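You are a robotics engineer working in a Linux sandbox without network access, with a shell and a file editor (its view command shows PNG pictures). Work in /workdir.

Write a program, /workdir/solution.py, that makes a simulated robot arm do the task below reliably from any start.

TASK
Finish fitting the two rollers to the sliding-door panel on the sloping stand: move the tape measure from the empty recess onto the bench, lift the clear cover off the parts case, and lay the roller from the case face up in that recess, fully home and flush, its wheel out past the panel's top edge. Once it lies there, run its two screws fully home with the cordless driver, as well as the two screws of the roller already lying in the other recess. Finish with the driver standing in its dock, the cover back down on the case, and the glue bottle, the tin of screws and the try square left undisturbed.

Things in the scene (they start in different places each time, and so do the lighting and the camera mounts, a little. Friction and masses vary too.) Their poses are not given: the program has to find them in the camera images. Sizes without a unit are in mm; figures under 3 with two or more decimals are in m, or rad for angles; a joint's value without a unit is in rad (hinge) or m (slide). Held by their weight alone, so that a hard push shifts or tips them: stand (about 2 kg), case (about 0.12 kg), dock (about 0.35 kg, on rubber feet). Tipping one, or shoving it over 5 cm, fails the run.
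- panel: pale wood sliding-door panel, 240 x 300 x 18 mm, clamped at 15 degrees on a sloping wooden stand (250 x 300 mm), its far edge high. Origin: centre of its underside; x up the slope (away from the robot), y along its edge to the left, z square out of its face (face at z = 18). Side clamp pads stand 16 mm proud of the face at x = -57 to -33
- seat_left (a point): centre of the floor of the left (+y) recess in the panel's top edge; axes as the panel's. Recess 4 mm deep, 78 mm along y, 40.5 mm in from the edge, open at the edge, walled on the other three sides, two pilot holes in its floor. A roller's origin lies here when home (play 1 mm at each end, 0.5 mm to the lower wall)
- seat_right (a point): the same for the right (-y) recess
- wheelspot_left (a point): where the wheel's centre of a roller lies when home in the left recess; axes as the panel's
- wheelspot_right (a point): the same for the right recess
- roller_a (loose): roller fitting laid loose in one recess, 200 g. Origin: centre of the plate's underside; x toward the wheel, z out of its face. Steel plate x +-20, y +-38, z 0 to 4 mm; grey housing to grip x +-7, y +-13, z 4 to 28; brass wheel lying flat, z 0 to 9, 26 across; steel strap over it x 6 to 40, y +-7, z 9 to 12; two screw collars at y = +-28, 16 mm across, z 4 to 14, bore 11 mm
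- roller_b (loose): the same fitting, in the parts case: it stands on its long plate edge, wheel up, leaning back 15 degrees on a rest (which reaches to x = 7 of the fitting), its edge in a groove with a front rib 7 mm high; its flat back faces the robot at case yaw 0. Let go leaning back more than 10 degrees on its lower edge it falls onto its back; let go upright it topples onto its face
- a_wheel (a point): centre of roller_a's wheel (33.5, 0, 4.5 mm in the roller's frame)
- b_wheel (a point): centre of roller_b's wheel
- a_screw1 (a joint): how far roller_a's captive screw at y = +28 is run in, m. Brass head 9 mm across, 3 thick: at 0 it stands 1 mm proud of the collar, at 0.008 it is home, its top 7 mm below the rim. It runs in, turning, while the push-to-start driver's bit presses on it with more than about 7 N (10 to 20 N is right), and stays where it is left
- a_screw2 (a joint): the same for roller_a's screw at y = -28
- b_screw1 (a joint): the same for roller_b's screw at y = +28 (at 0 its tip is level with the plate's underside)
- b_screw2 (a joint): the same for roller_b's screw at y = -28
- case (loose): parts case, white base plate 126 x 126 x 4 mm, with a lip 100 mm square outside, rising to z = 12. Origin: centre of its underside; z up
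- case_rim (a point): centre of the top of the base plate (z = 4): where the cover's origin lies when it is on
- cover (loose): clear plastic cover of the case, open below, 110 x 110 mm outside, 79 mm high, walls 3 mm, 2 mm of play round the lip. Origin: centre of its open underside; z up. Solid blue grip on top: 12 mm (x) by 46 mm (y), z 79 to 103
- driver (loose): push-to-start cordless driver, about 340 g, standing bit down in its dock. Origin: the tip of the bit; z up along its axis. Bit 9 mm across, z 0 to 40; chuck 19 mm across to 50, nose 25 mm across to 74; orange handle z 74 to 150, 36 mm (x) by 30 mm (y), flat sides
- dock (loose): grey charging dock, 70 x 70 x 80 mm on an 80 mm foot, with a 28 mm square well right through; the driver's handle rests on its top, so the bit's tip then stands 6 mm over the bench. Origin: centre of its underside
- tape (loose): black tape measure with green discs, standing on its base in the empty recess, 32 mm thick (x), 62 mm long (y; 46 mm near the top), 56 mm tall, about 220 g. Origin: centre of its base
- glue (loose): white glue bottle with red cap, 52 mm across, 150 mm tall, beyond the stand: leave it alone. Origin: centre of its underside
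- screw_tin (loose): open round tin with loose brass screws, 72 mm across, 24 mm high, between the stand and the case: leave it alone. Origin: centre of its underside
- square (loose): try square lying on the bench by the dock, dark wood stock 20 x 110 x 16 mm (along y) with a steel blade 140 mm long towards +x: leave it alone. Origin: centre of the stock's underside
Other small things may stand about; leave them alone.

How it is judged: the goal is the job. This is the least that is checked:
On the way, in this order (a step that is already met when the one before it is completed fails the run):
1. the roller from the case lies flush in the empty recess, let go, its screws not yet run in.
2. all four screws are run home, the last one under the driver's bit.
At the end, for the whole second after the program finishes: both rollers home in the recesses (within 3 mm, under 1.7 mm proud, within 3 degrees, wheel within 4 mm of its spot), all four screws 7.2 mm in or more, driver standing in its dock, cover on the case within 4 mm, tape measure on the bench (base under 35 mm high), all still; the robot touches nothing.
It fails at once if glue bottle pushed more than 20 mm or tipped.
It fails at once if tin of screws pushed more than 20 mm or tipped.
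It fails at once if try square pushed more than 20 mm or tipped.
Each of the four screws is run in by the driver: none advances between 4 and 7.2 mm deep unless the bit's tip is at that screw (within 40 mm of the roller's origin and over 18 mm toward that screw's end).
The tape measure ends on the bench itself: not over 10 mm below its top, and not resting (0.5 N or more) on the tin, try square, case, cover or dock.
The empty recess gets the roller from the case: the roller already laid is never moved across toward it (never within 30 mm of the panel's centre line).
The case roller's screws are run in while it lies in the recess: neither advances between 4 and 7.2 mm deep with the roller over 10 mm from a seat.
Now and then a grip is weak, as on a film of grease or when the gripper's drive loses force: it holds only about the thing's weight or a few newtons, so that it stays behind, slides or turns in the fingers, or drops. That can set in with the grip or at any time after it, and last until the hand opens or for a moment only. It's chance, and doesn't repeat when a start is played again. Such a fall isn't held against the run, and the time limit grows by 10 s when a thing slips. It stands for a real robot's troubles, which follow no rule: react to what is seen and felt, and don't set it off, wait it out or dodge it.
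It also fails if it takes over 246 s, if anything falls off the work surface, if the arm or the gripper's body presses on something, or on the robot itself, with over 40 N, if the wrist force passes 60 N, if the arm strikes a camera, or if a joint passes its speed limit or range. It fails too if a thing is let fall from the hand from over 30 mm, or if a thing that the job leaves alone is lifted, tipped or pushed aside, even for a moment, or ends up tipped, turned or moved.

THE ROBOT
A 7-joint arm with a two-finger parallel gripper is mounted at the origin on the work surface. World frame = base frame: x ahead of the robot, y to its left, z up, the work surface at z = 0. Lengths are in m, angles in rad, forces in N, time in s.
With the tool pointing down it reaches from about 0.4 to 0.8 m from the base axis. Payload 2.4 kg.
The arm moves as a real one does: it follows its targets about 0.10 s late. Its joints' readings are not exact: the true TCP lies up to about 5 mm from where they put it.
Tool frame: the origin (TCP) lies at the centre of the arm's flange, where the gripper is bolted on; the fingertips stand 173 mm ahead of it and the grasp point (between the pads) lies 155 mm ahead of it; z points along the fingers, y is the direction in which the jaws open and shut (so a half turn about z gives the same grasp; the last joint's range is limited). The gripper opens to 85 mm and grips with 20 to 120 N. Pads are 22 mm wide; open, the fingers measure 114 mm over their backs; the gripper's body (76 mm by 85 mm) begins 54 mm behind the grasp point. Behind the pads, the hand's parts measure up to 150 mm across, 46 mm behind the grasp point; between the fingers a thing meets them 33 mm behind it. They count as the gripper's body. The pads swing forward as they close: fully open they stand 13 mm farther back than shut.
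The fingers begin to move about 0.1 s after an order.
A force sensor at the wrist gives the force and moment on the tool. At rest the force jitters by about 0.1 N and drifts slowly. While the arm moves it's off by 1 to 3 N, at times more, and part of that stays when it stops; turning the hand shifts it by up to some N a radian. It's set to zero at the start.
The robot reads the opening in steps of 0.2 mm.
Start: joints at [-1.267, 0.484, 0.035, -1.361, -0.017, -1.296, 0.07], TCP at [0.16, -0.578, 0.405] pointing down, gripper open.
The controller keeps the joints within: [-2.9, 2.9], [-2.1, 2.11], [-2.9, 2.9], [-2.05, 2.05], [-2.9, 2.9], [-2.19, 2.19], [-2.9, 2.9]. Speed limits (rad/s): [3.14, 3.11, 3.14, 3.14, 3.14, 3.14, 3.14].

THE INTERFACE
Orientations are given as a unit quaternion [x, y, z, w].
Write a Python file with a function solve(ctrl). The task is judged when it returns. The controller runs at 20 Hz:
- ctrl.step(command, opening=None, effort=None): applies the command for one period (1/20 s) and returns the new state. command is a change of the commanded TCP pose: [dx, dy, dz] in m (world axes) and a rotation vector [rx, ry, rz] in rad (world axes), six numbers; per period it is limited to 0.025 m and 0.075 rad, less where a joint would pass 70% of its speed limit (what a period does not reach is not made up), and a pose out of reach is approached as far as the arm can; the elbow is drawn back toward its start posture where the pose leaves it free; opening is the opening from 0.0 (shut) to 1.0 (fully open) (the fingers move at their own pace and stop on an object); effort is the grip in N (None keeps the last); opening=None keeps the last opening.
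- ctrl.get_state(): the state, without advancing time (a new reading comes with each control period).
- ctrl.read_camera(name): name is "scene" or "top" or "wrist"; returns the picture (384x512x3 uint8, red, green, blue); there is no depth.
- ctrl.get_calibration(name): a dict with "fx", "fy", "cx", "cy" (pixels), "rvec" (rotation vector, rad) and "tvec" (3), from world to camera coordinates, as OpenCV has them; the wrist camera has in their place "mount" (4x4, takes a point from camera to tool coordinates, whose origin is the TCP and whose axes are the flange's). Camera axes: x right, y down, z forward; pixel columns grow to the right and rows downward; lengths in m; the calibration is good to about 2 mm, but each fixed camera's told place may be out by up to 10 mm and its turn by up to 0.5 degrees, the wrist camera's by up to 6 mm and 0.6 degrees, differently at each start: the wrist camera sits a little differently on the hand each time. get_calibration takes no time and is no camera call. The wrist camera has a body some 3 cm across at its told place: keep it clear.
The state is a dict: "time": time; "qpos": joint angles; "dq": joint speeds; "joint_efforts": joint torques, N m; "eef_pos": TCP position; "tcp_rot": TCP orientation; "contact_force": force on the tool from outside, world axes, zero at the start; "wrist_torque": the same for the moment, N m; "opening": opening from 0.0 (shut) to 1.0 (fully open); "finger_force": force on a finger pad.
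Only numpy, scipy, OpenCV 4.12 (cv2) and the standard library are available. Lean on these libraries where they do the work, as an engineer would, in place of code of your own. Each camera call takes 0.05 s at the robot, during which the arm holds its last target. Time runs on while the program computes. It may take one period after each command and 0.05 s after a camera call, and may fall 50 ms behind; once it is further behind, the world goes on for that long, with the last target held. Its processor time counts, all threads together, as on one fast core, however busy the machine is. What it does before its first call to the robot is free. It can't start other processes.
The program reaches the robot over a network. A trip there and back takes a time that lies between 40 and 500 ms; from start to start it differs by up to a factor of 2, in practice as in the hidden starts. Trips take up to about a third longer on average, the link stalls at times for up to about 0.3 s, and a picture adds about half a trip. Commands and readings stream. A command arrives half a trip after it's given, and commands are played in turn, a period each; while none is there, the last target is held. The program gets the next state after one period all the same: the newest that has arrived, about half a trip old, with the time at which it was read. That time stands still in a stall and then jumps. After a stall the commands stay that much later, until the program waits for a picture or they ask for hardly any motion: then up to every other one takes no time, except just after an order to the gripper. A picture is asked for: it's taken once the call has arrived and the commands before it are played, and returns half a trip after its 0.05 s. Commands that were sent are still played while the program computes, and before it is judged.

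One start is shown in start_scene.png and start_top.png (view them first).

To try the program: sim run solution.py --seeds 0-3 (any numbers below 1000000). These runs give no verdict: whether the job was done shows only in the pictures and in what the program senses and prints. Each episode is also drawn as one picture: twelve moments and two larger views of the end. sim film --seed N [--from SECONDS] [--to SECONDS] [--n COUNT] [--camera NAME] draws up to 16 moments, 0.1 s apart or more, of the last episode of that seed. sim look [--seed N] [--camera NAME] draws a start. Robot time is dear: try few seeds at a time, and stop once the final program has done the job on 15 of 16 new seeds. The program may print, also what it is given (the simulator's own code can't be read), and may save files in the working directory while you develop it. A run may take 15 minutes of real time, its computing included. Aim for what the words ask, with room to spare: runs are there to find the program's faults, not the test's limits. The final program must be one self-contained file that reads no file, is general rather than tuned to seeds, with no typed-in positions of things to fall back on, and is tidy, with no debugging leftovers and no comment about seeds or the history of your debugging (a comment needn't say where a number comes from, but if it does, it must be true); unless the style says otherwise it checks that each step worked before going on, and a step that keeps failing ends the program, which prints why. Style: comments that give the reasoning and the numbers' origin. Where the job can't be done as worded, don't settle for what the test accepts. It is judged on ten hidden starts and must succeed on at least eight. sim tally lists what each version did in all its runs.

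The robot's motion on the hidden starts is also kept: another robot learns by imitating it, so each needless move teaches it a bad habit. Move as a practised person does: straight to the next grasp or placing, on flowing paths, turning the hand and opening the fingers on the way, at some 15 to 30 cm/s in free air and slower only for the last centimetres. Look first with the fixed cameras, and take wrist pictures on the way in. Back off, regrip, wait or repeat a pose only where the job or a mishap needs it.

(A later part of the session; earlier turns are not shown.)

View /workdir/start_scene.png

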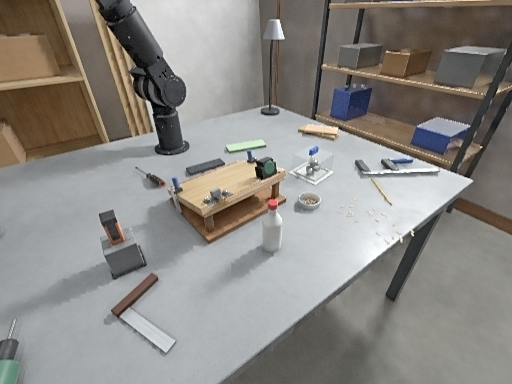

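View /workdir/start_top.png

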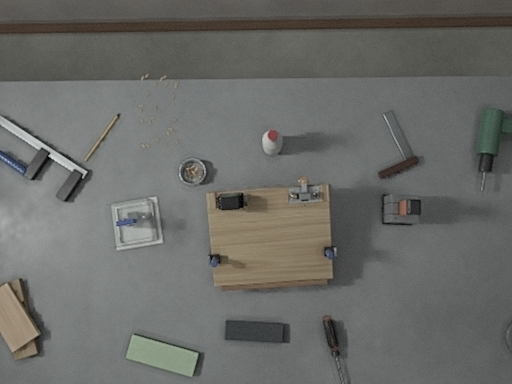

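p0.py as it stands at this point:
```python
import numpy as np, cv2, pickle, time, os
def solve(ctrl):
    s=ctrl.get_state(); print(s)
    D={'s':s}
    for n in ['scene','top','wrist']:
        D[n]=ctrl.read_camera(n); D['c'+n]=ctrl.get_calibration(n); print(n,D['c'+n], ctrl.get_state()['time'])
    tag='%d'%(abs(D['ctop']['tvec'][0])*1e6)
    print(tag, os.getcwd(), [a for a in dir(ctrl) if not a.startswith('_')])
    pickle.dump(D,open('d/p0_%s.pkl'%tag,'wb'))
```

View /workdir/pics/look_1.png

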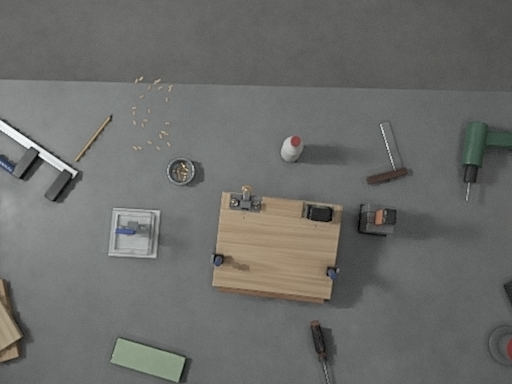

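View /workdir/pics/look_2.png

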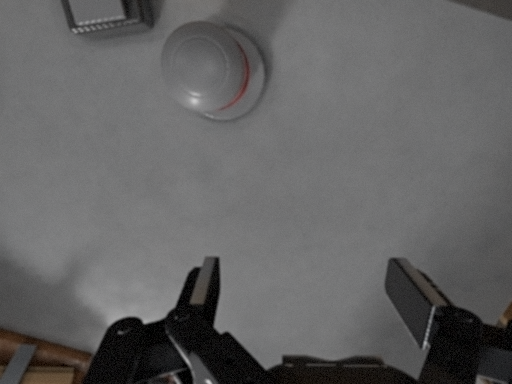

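```bash
cd /workdir; sim run p0.py --seeds 2-17 > o.txt; grep -E "^seed|workdir" o.txt | paste - - | awk '{gsub(":","",$2); print "mv d/p0_"$6".pkl d/s"$2".pkl"}' | sh; mv d/p0_4573.pkl d/s0.pkl; mv d/p0_30952.pkl d/s1.pkl; ls d; tail -2 o.txt
cat > v.py <<'E'
import pickle,cv2,numpy as np
from scipy.spatial.transform import Rotation as R
Ds=[pickle.load(open(f'd/s{i}.pkl','rb')) for i in range(18)]
for n in ['top','scene']:
    im=np.vstack([np.hstack([Ds[r*4+c][n] for c in range(4)]) for r in range(4)])
    cv2.imwrite(f'pics/{n}_all.png',im[...,::-1])
    for D in Ds[:6]:
        c=D['c'+n]; print(n,-R.from_rotvec(c['rvec']).inv().apply(c['tvec']))
for D in Ds[:6]: print(D['cwrist']['mount'][:3].round(4).ravel())
E
python3 v.py
```

View /workdir/pics/top_all.png

View /workdir/pics/scene_all.png

```text
s0.pkl
s1.pkl
s10.pkl
s11.pkl
s12.pkl
s13.pkl
s14.pkl
s15.pkl
s16.pkl
s17.pkl
s2.pkl
s3.pkl
s4.pkl
s5.pkl
s6.pkl
s7.pkl
s8.pkl
s9.pkl
    20522 /workdir ['Unreachable', 'get_calibration', 'get_state', 'read_camera', 'step']
16 run
top [0.50519796 0.00134548 1.22864457]
top [0.48274483 0.01342797 1.24652799]
top [0.4976808  0.02847035 1.25630639]
top [0.51024508 0.01192112 1.25637289]
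top [ 4.84621187e-01 -2.55682949e-04  1.24816859e+00]
top [0.49477506 0.02396558 1.23701671]
scene [ 1.12922348 -0.31256074  0.56637952]
scene [ 1.13374736 -0.33280611  0.5241741 ]
scene [ 1.14725001 -0.3031809   0.5481829 ]
scene [ 1.14777538 -0.31771826  0.54974735]
scene [ 1.1449193  -0.29384779  0.55281211]
scene [ 1.13746393 -0.32223706  0.55058904]
[-4.000e-04 -9.454e-01 -3.260e-01  8.350e-02  1.000e+00 -6.000e-04
  6.000e-04 -2.180e-02 -7.000e-04 -3.260e-01  9.454e-01  3.080e-02]
[-4.000e-04 -9.454e-01 -3.260e-01  8.350e-02  1.000e+00 -6.000e-04
  6.000e-04 -2.180e-02 -7.000e-04 -3.260e-01  9.454e-01  3.080e-02]
[-4.000e-04 -9.454e-01 -3.260e-01  8.350e-02  1.000e+00 -6.000e-04
  6.000e-04 -2.180e-02 -7.000e-04 -3.260e-01  9.454e-01  3.080e-02]
[-4.000e-04 -9.454e-01 -3.260e-01  8.350e-02  1.000e+00 -6.000e-04
  6.000e-04 -2.180e-02 -7.000e-04 -3.260e-01  9.454e-01  3.080e-02]
[-4.000e-04 -9.454e-01 -3.260e-01  8.350e-02  1.000e+00 -6.000e-04
  6.000e-04 -2.180e-02 -7.000e-04 -3.260e-01  9.454e-01  3.080e-02]
[-4.000e-04 -9.454e-01 -3.260e-01  8.350e-02  1.000e+00 -6.000e-04
  6.000e-04 -2.180e-02 -7.000e-04 -3.260e-01  9.454e-01  3.080e-02]
```

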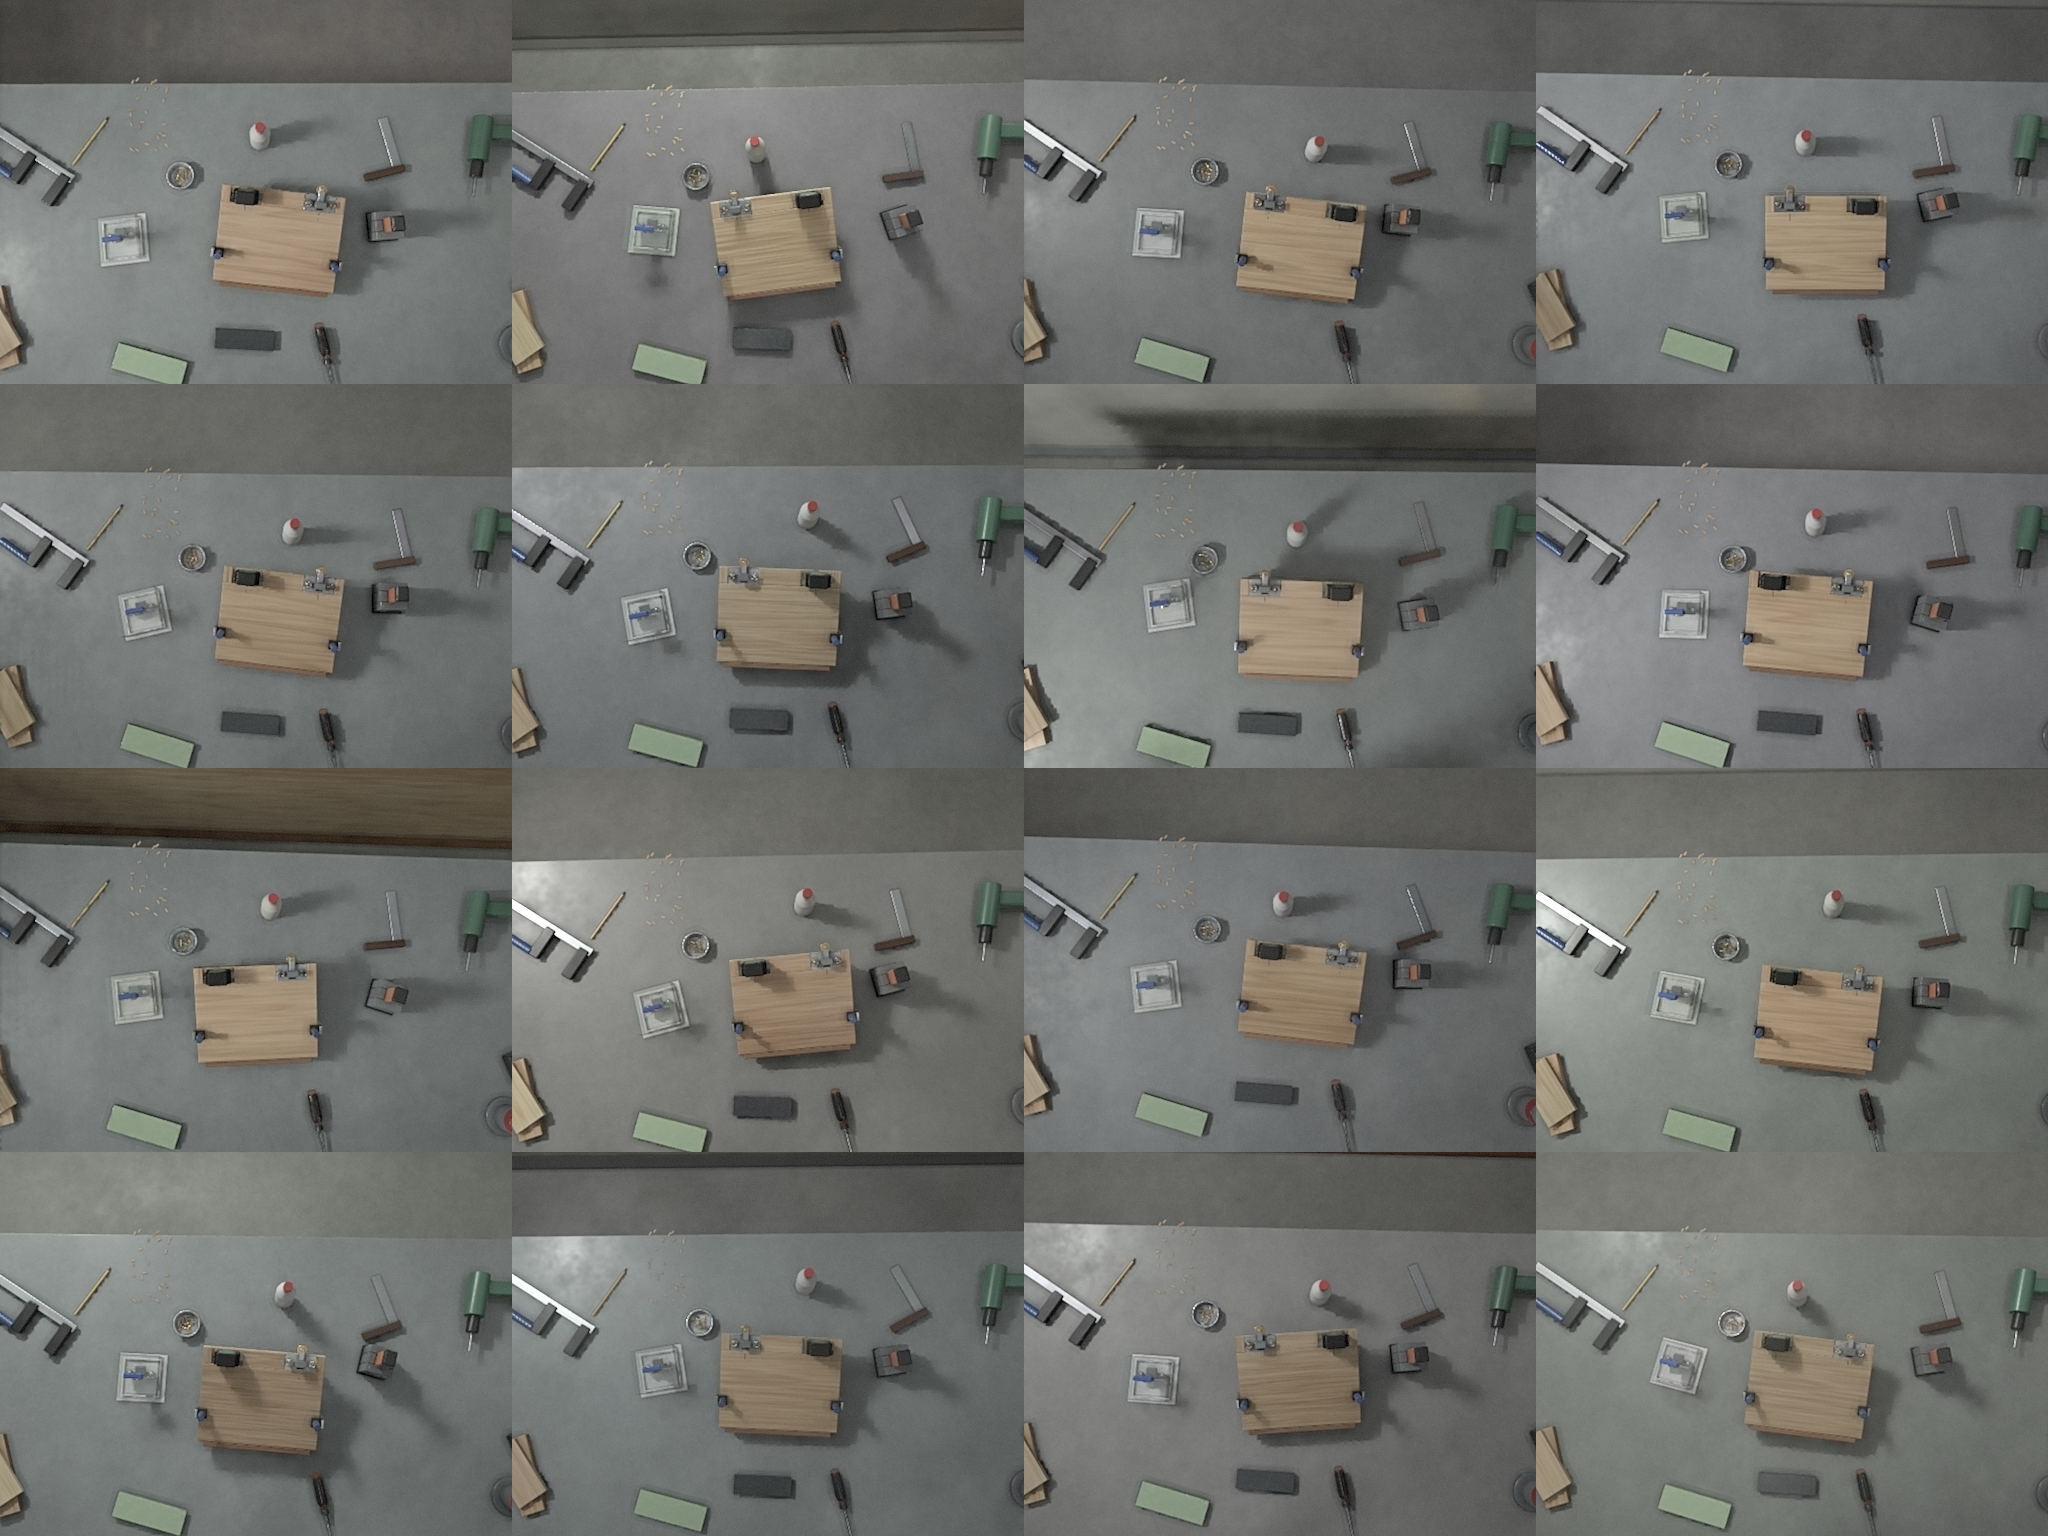

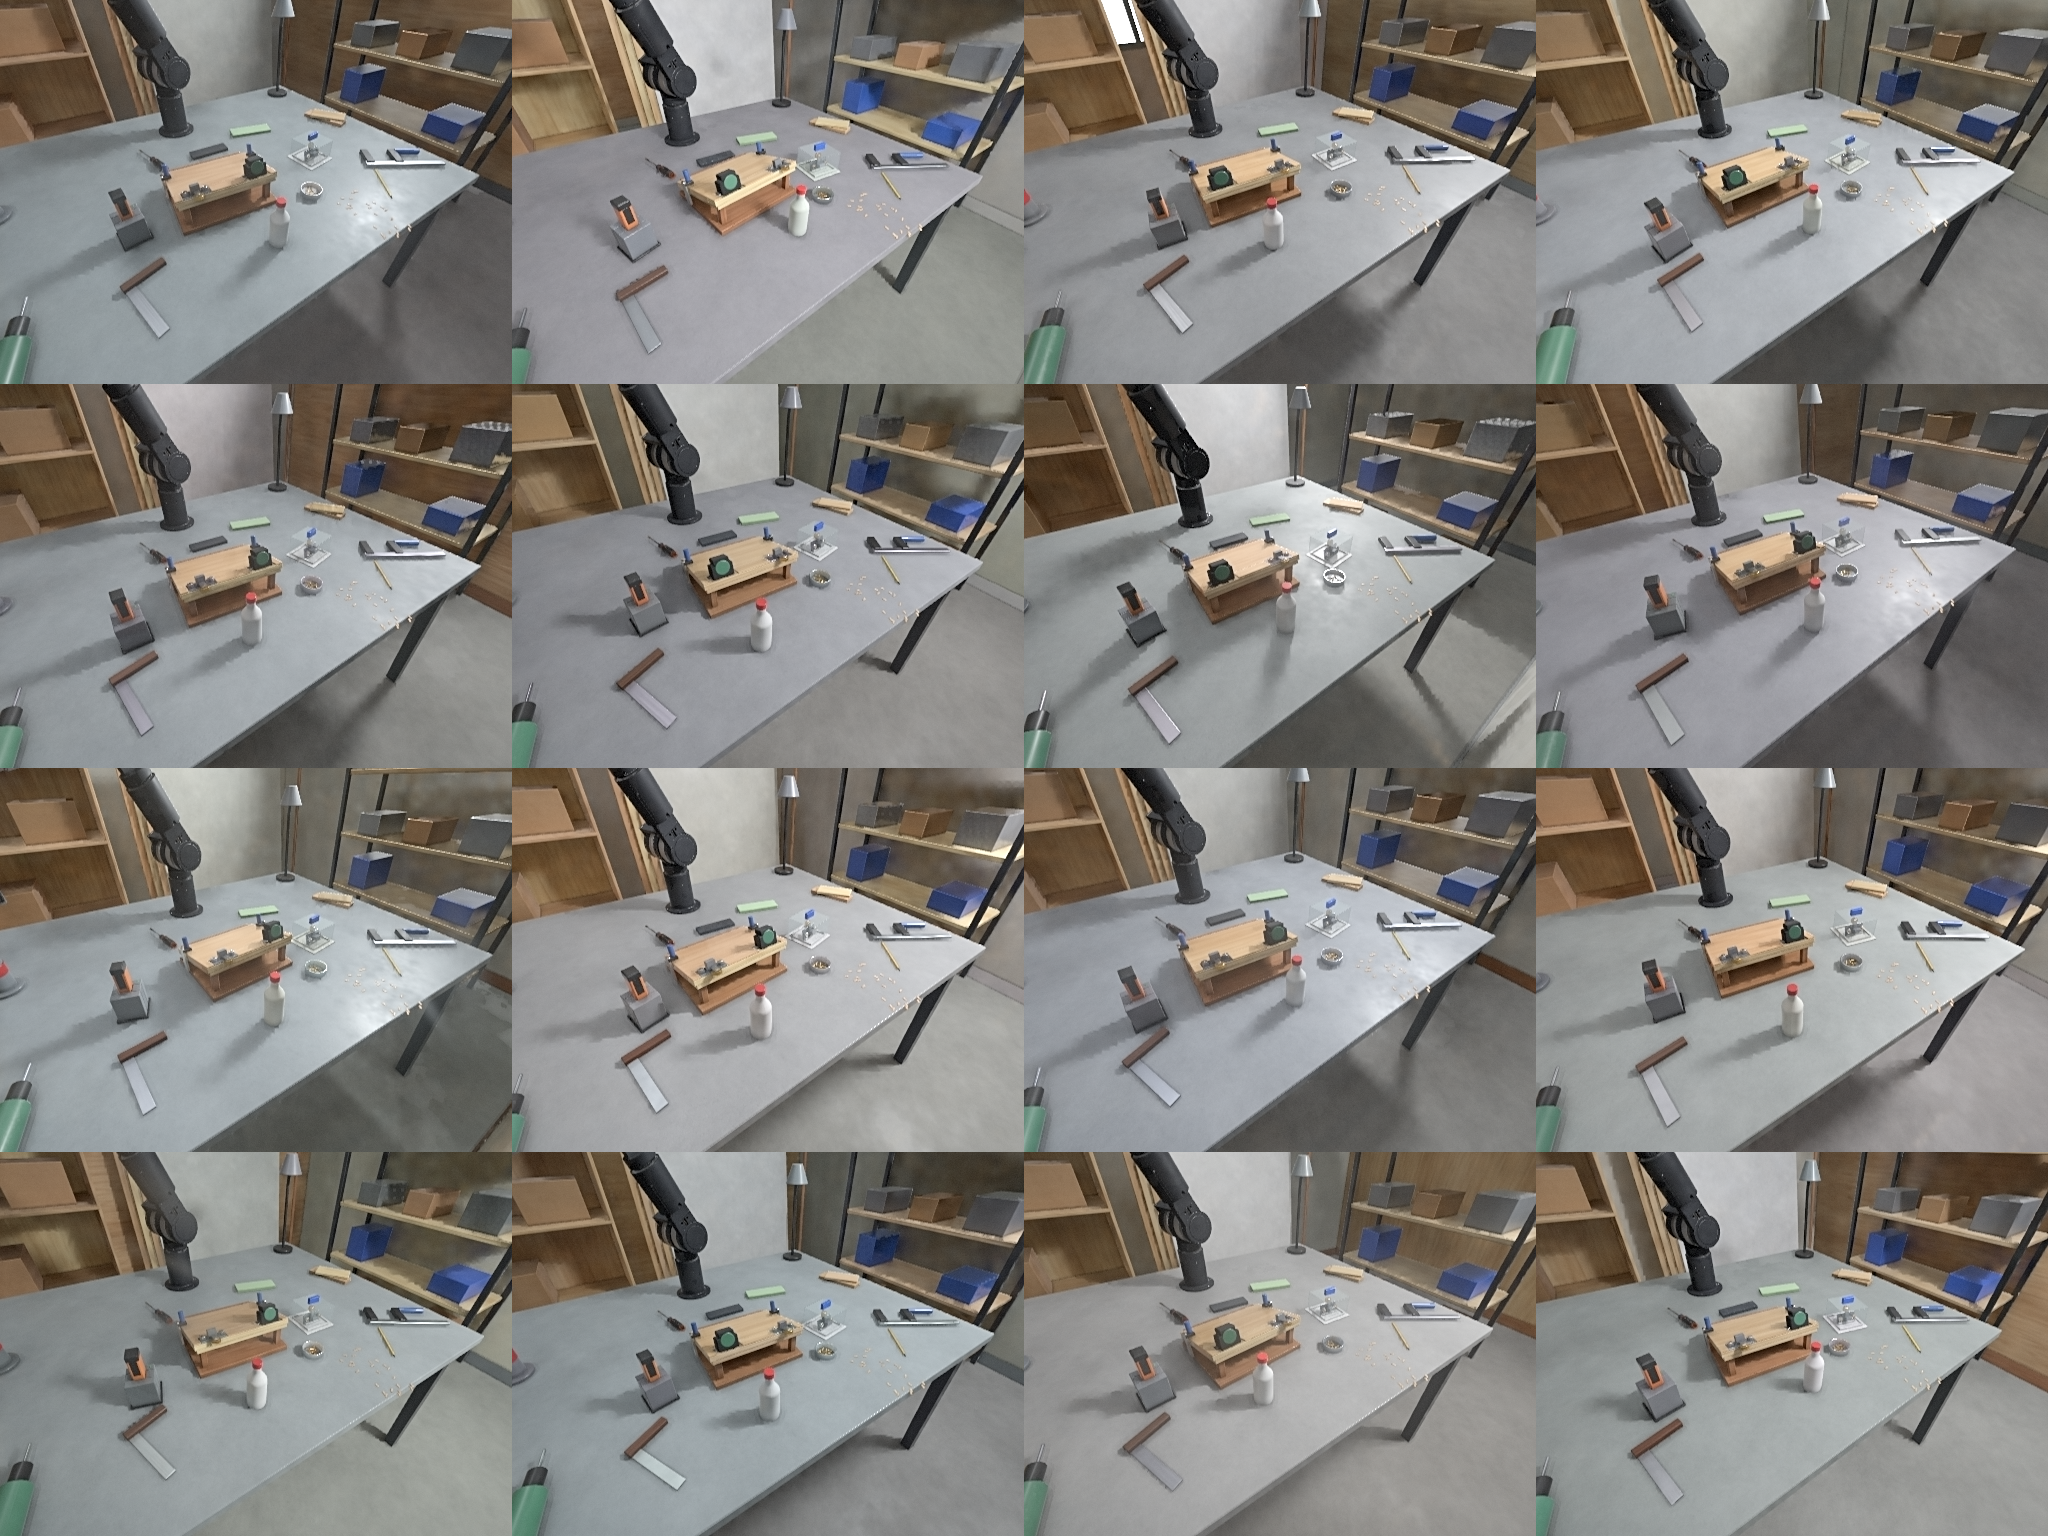

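```bash
cd /workdir; grep -E "^ +1.0+e\+00\]\]" o.txt | awk '{print $2}' | xargs; cat > v.py <<'E'
import pickle,cv2,numpy as np
from scipy.spatial.transform import Rotation as R
D=pickle.load(open('d/s0.pkl','rb'))
def ray(n,u,v):
    c=D['c'+n];r=R.from_rotvec(c['rvec']).inv();d=r.apply([(u-c['cx'])/c['fx'],(v-c['cy'])/c['fy'],1]);return -r.apply(c['tvec']),d/np.linalg.norm(d)
def tri(a,b):
    A=0;B=0
    for o,d in (ray('top',*a),ray('scene',*b)):
        M=np.eye(3)-np.outer(d,d);A=A+M;B=B+M@o
    return np.linalg.solve(A,B).round(3)
print(tri((112,238),(313,136)),tri((245,196),(255,163)),tri((319,203),(196,187)),tri((399,222),(116,192)),tri((261,128),(281,201)))
cv2.imwrite('pics/a.png',np.vstack([cv2.resize(D['top'][150:310,80:430],None,fx=4,fy=4,interpolation=cv2.INTER_CUBIC),cv2.resize(D['scene'][110:270,40:390],None,fx=4,fy=4,interpolation=cv2.INTER_CUBIC)])[...,::-1])
E
python3 v.py
```

View /workdir/pics/a.png

```text
0.3667 0.3167 0.3667 0.3417 0.3167 0.3583 0.3167 0.3333 0.3667 0.4167 0.3083 0.4167 0.3333 0.3167 0.325 0.3667
[0.528 0.352 0.113] [0.621 0.031 0.162] [ 0.605 -0.144  0.141] [ 0.558 -0.321  0.173] [ 0.785 -0.006  0.158]
```

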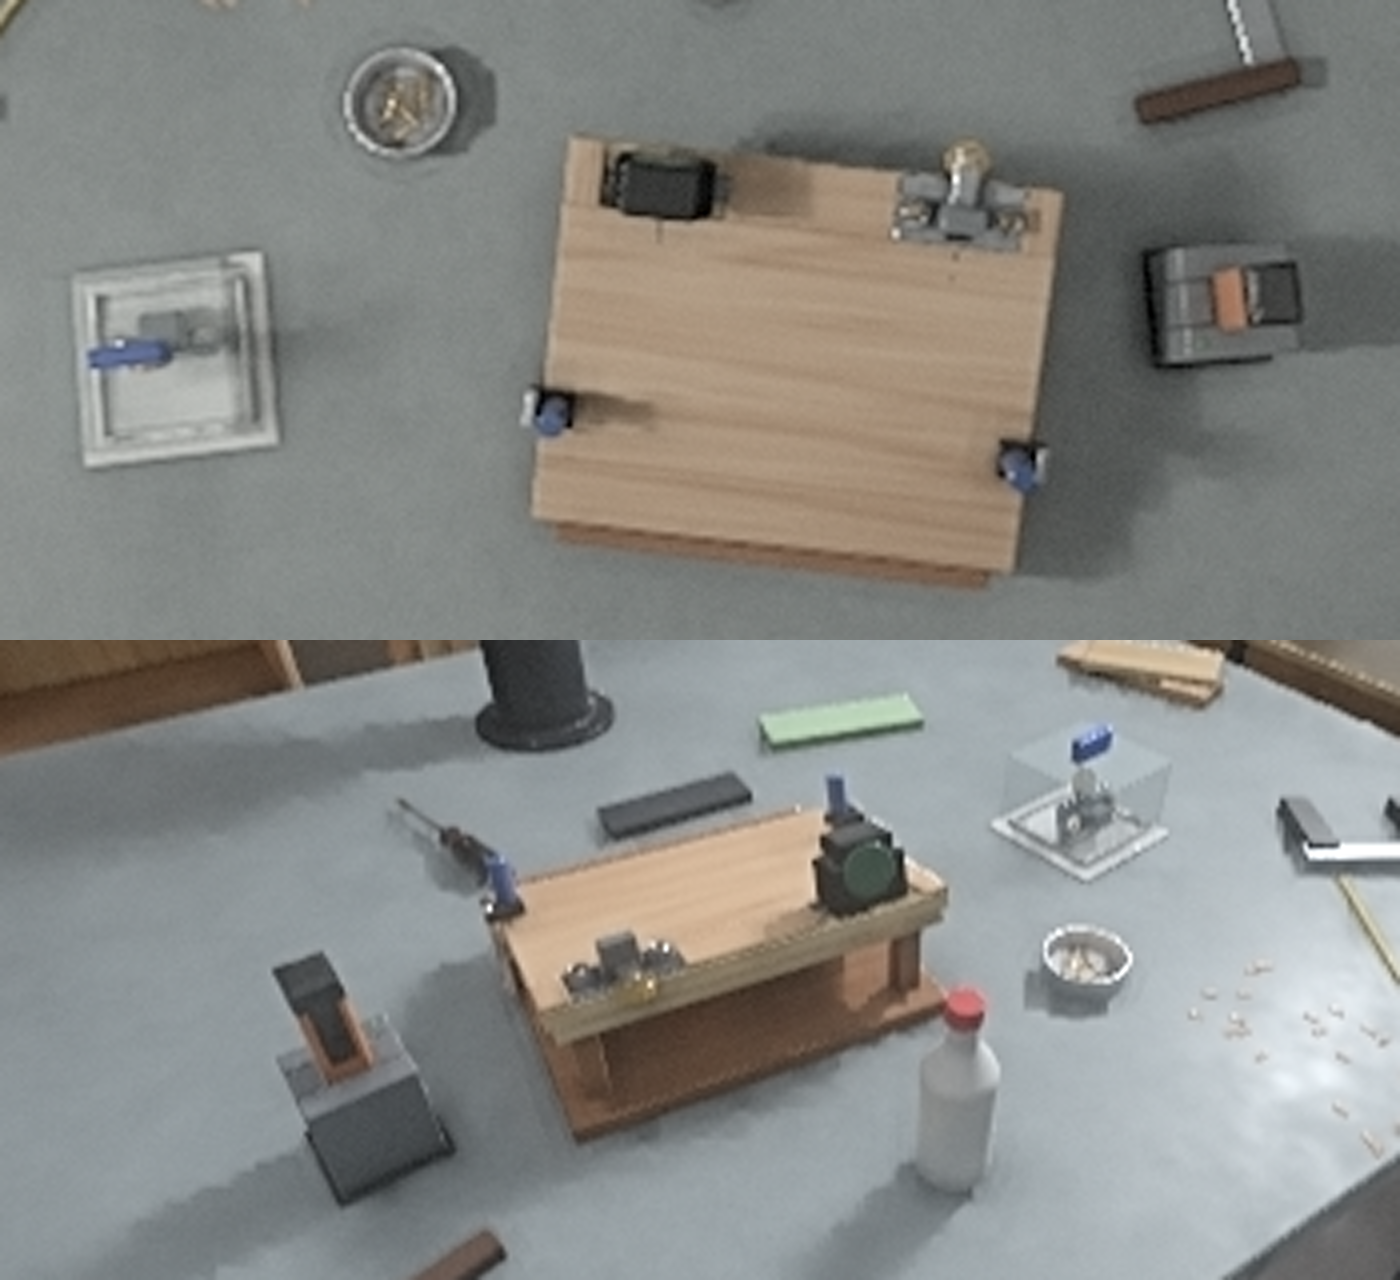

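```bash
cd /workdir; cat > p1.py <<'E'
import numpy as np, cv2, pickle
from scipy.spatial.transform import Rotation as R
def solve(ctrl):
    s=ctrl.get_state(); P=[s['eef_pos'].copy(),R.from_quat(s['tcp_rot'])]
    L=[];I=[]
    def step(p,r,o=None):
        s=ctrl.step(np.r_[p-P[0],(r*P[1].inv()).as_rotvec()],o);P[0]=p;P[1]=r;L.append((p,r.as_quat(),s))
    def go(p,yaw,tilt=0,o=None,roll=0):
        r=R.from_euler('x',roll,degrees=True)*R.from_euler('y',tilt,degrees=True)*R.from_euler('z',yaw,degrees=True)*R.from_euler('x',np.pi)
        p=np.array(p)-r.apply([0,0,.155]);p0,r0=P;w=(r*r0.inv()).as_rotvec()
        n=int(max(np.linalg.norm(p-p0)/.22,np.linalg.norm(w)/.7,.6)*20)
        for i in range(1,n+1):
            t=i/n;t=t**3*(10-15*t+6*t*t);step(p0+(p-p0)*t,R.from_rotvec(w*t)*r0,o)
        for k in range(2):
            s0=ctrl.get_state();im=ctrl.read_camera('wrist');s=ctrl.get_state();I.append((im,s,s0))
            print(round(s0['time'],3),round(s['time'],3),((s['eef_pos']-p)*1e3).round(2),np.degrees((R.from_quat(s['tcp_rot'])*r.inv()).as_rotvec()).round(2),s['qpos'].round(2),s['contact_force'].round(1),round(s['opening'],3))
            if k==0:
                for i in range(8): step(p,r)
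    go([.56,-.32,.25],0)
    go([.60,-.14,.22],0,-15)
    go([.60,-.06,.26],0,-15)
    go([.61,.03,.22],0,-15,o=.6)
    go([.61,.03,.22],80,-15)
    go([.62,-.14,.17],-6,30,o=.4)
    go([.61,-.14,.18],-6,-15,o=.35)
    go([.55,0,.3],30,0,o=0)
    go([.53,.35,.17],90,0,o=.5)
    go([.53,.35,.16],180,30,o=1)
    pickle.dump((L,I,ctrl.get_calibration('wrist')),open('d/p1.pkl','wb'))
E
sim run p1.py --seeds 0; cat > v.py <<'E'
import pickle,cv2,numpy as np
L,I,c=pickle.load(open('d/p1.pkl','rb'))
ims=[cv2.resize(I[i][0],None,fx=2,fy=2,interpolation=cv2.INTER_CUBIC) for i in range(1,20,2)]
cv2.imwrite('pics/a.png',np.vstack([np.hstack([ims[0],ims[2]]),np.hstack([ims[4],ims[5]])])[...,::-1])
cv2.imwrite('pics/b.png',np.vstack([np.hstack([ims[6],ims[7]]),np.hstack([ims[8],ims[9]])])[...,::-1])
E
python3 v.py
```

View /workdir/pics/a.png

View /workdir/pics/b.png

```text
seed 0: ran (22.23 s)
  peaks (forces smoothed over 0.04 s; joint_speed as a share of its limit): {'wrist_N': 2.61, 'joint_speed': 0.57}
  printed:
    2.133 2.242 [-0.28 -0.15  0.2 ] [-0.08  0.01  0.  ] [-0.67  0.55  0.33 -1.27 -0.17 -1.36 -0.35] [-2.2 -1.1 -0. ] 1.001
    2.65 2.758 [-0.19 -0.1   0.06] [-0.01  0.03 -0.02] [-0.65  0.55  0.29 -1.26 -0.15 -1.36 -0.36] [-2.2 -0.9 -0.3] 1.001
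    3.567 3.692 [0.34 1.06 0.47] [-0.    0.08  0.22] [-0.37  0.36  0.22 -1.64 -0.04 -0.89 -0.15] [-1.9 -0.9 -0.5] 1.001
    4.092 4.217 [-0.2  -0.53 -0.03] [-0.01 -0.01 -0.07] [-0.34  0.36  0.19 -1.63 -0.03 -0.89 -0.16] [-1.8 -0.9 -0.3] 1.001
    4.817 4.925 [0.34 1.35 0.07] [ 0.07 -0.11  0.22] [-0.18  0.3   0.17 -1.62 -0.05 -0.96 -0.01] [-1.8 -0.4 -0.2] 1.001
    5.325 5.45 [-0.1  -0.53  0.07] [-0.03 -0.01 -0.06] [-0.16  0.31  0.14 -1.61 -0.04 -0.96 -0.01] [-2.1 -1.  -0.4] 1.001
    6.042 6.158 [ 0.1   1.48 -0.07] [0.08 0.09 0.25] [ 0.03  0.36  0.12 -1.65 -0.1  -0.88  0.19] [-2.1 -0.3 -0.6] 0.601
    6.567 6.683 [-0.27 -0.61  0.07] [-0.04  0.01 -0.06] [ 0.05  0.36  0.1  -1.65 -0.09 -0.87  0.18] [-1.7 -1.  -0.3] 0.601
    8.642 8.758 [-0.27 -0.27  0.04] [ 0.   -0.01 -0.07] [-0.04  0.35  0.21 -1.67 -0.14 -0.87 -1.17] [-1.  -3.2 -0.2] 0.601
    9.167 9.283 [-0.03 -0.06  0.04] [ 0.   -0.01 -0.01] [-0.01  0.35  0.17 -1.66 -0.12 -0.87 -1.19] [-1.4 -3.5 -0.3] 0.601
    11.625 11.775 [ 0.02  0.5  -0.36] [0.02 0.01 0.05] [-0.15  1.03  0.03 -0.71 -0.09 -1.92 -0.03] [-1.8 -0.8  1. ] 0.4
    12.175 12.292 [ 0.04 -0.01  0.11] [ 0.   -0.02  0.  ] [-0.15  1.03  0.05 -0.72 -0.11 -1.92 -0.02] [-2.  -0.7  0.8] 0.4
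    13.392 13.508 [-0.45  0.32  1.29] [-0.05  0.08  0.05] [-0.16  0.47 -0.05 -1.6   0.1  -0.83 -0.15] [-2.  -0.5 -0.9] 0.35
    13.908 14.025 [ 0.05 -0.03 -0.32] [ 0.03  0.02 -0.02] [-0.16  0.47 -0.05 -1.6   0.1  -0.82 -0.15] [-2.1 -0.8 -0.4] 0.35
    14.983 15.1 [-0.16  0.27 -0.46] [ 0.06 -0.08 -0.06] [-0.02  0.33  0.11 -1.45 -0.03 -1.36 -0.43] [-2.4 -1.4  0.5] 0.0
    15.492 15.617 [-0.08 -0.22  0.05] [-0.04 -0.01 -0.01] [-0.01  0.33  0.09 -1.45 -0.03 -1.36 -0.44] [-2.1 -2.1  0.1] 0.0
    17.258 17.45 [-0.13 -0.16  0.35] [-0.05 -0.06  0.03] [ 0.44  0.58  0.3  -1.41 -0.18 -1.17 -0.8 ] [-1.4 -3.8 -0.2] 0.499
    17.842 17.967 [ 0.03 -0.16  0.11] [-0.01 -0.02 -0.02] [ 0.47  0.59  0.27 -1.4  -0.16 -1.17 -0.82] [-1.4 -3.6  0. ] 0.499
    20.267 20.392 [ 0.07 -0.13  0.03] [-0.02 -0.05 -0.06] [ 0.28  0.92  0.54 -0.93 -0.09 -1.78 -2.42] [ 1.1 -2.6 -0.6] 1.001
    20.792 20.908 [-0.04 -0.03  0.06] [-0.01 -0.01 -0.01] [ 0.3   0.92  0.5  -0.92 -0.07 -1.78 -2.44] [ 1.1 -2.5 -0.9] 1.001
seed 0 drawn, picture: /workdir/pics/film_19_0.png
1 run
```

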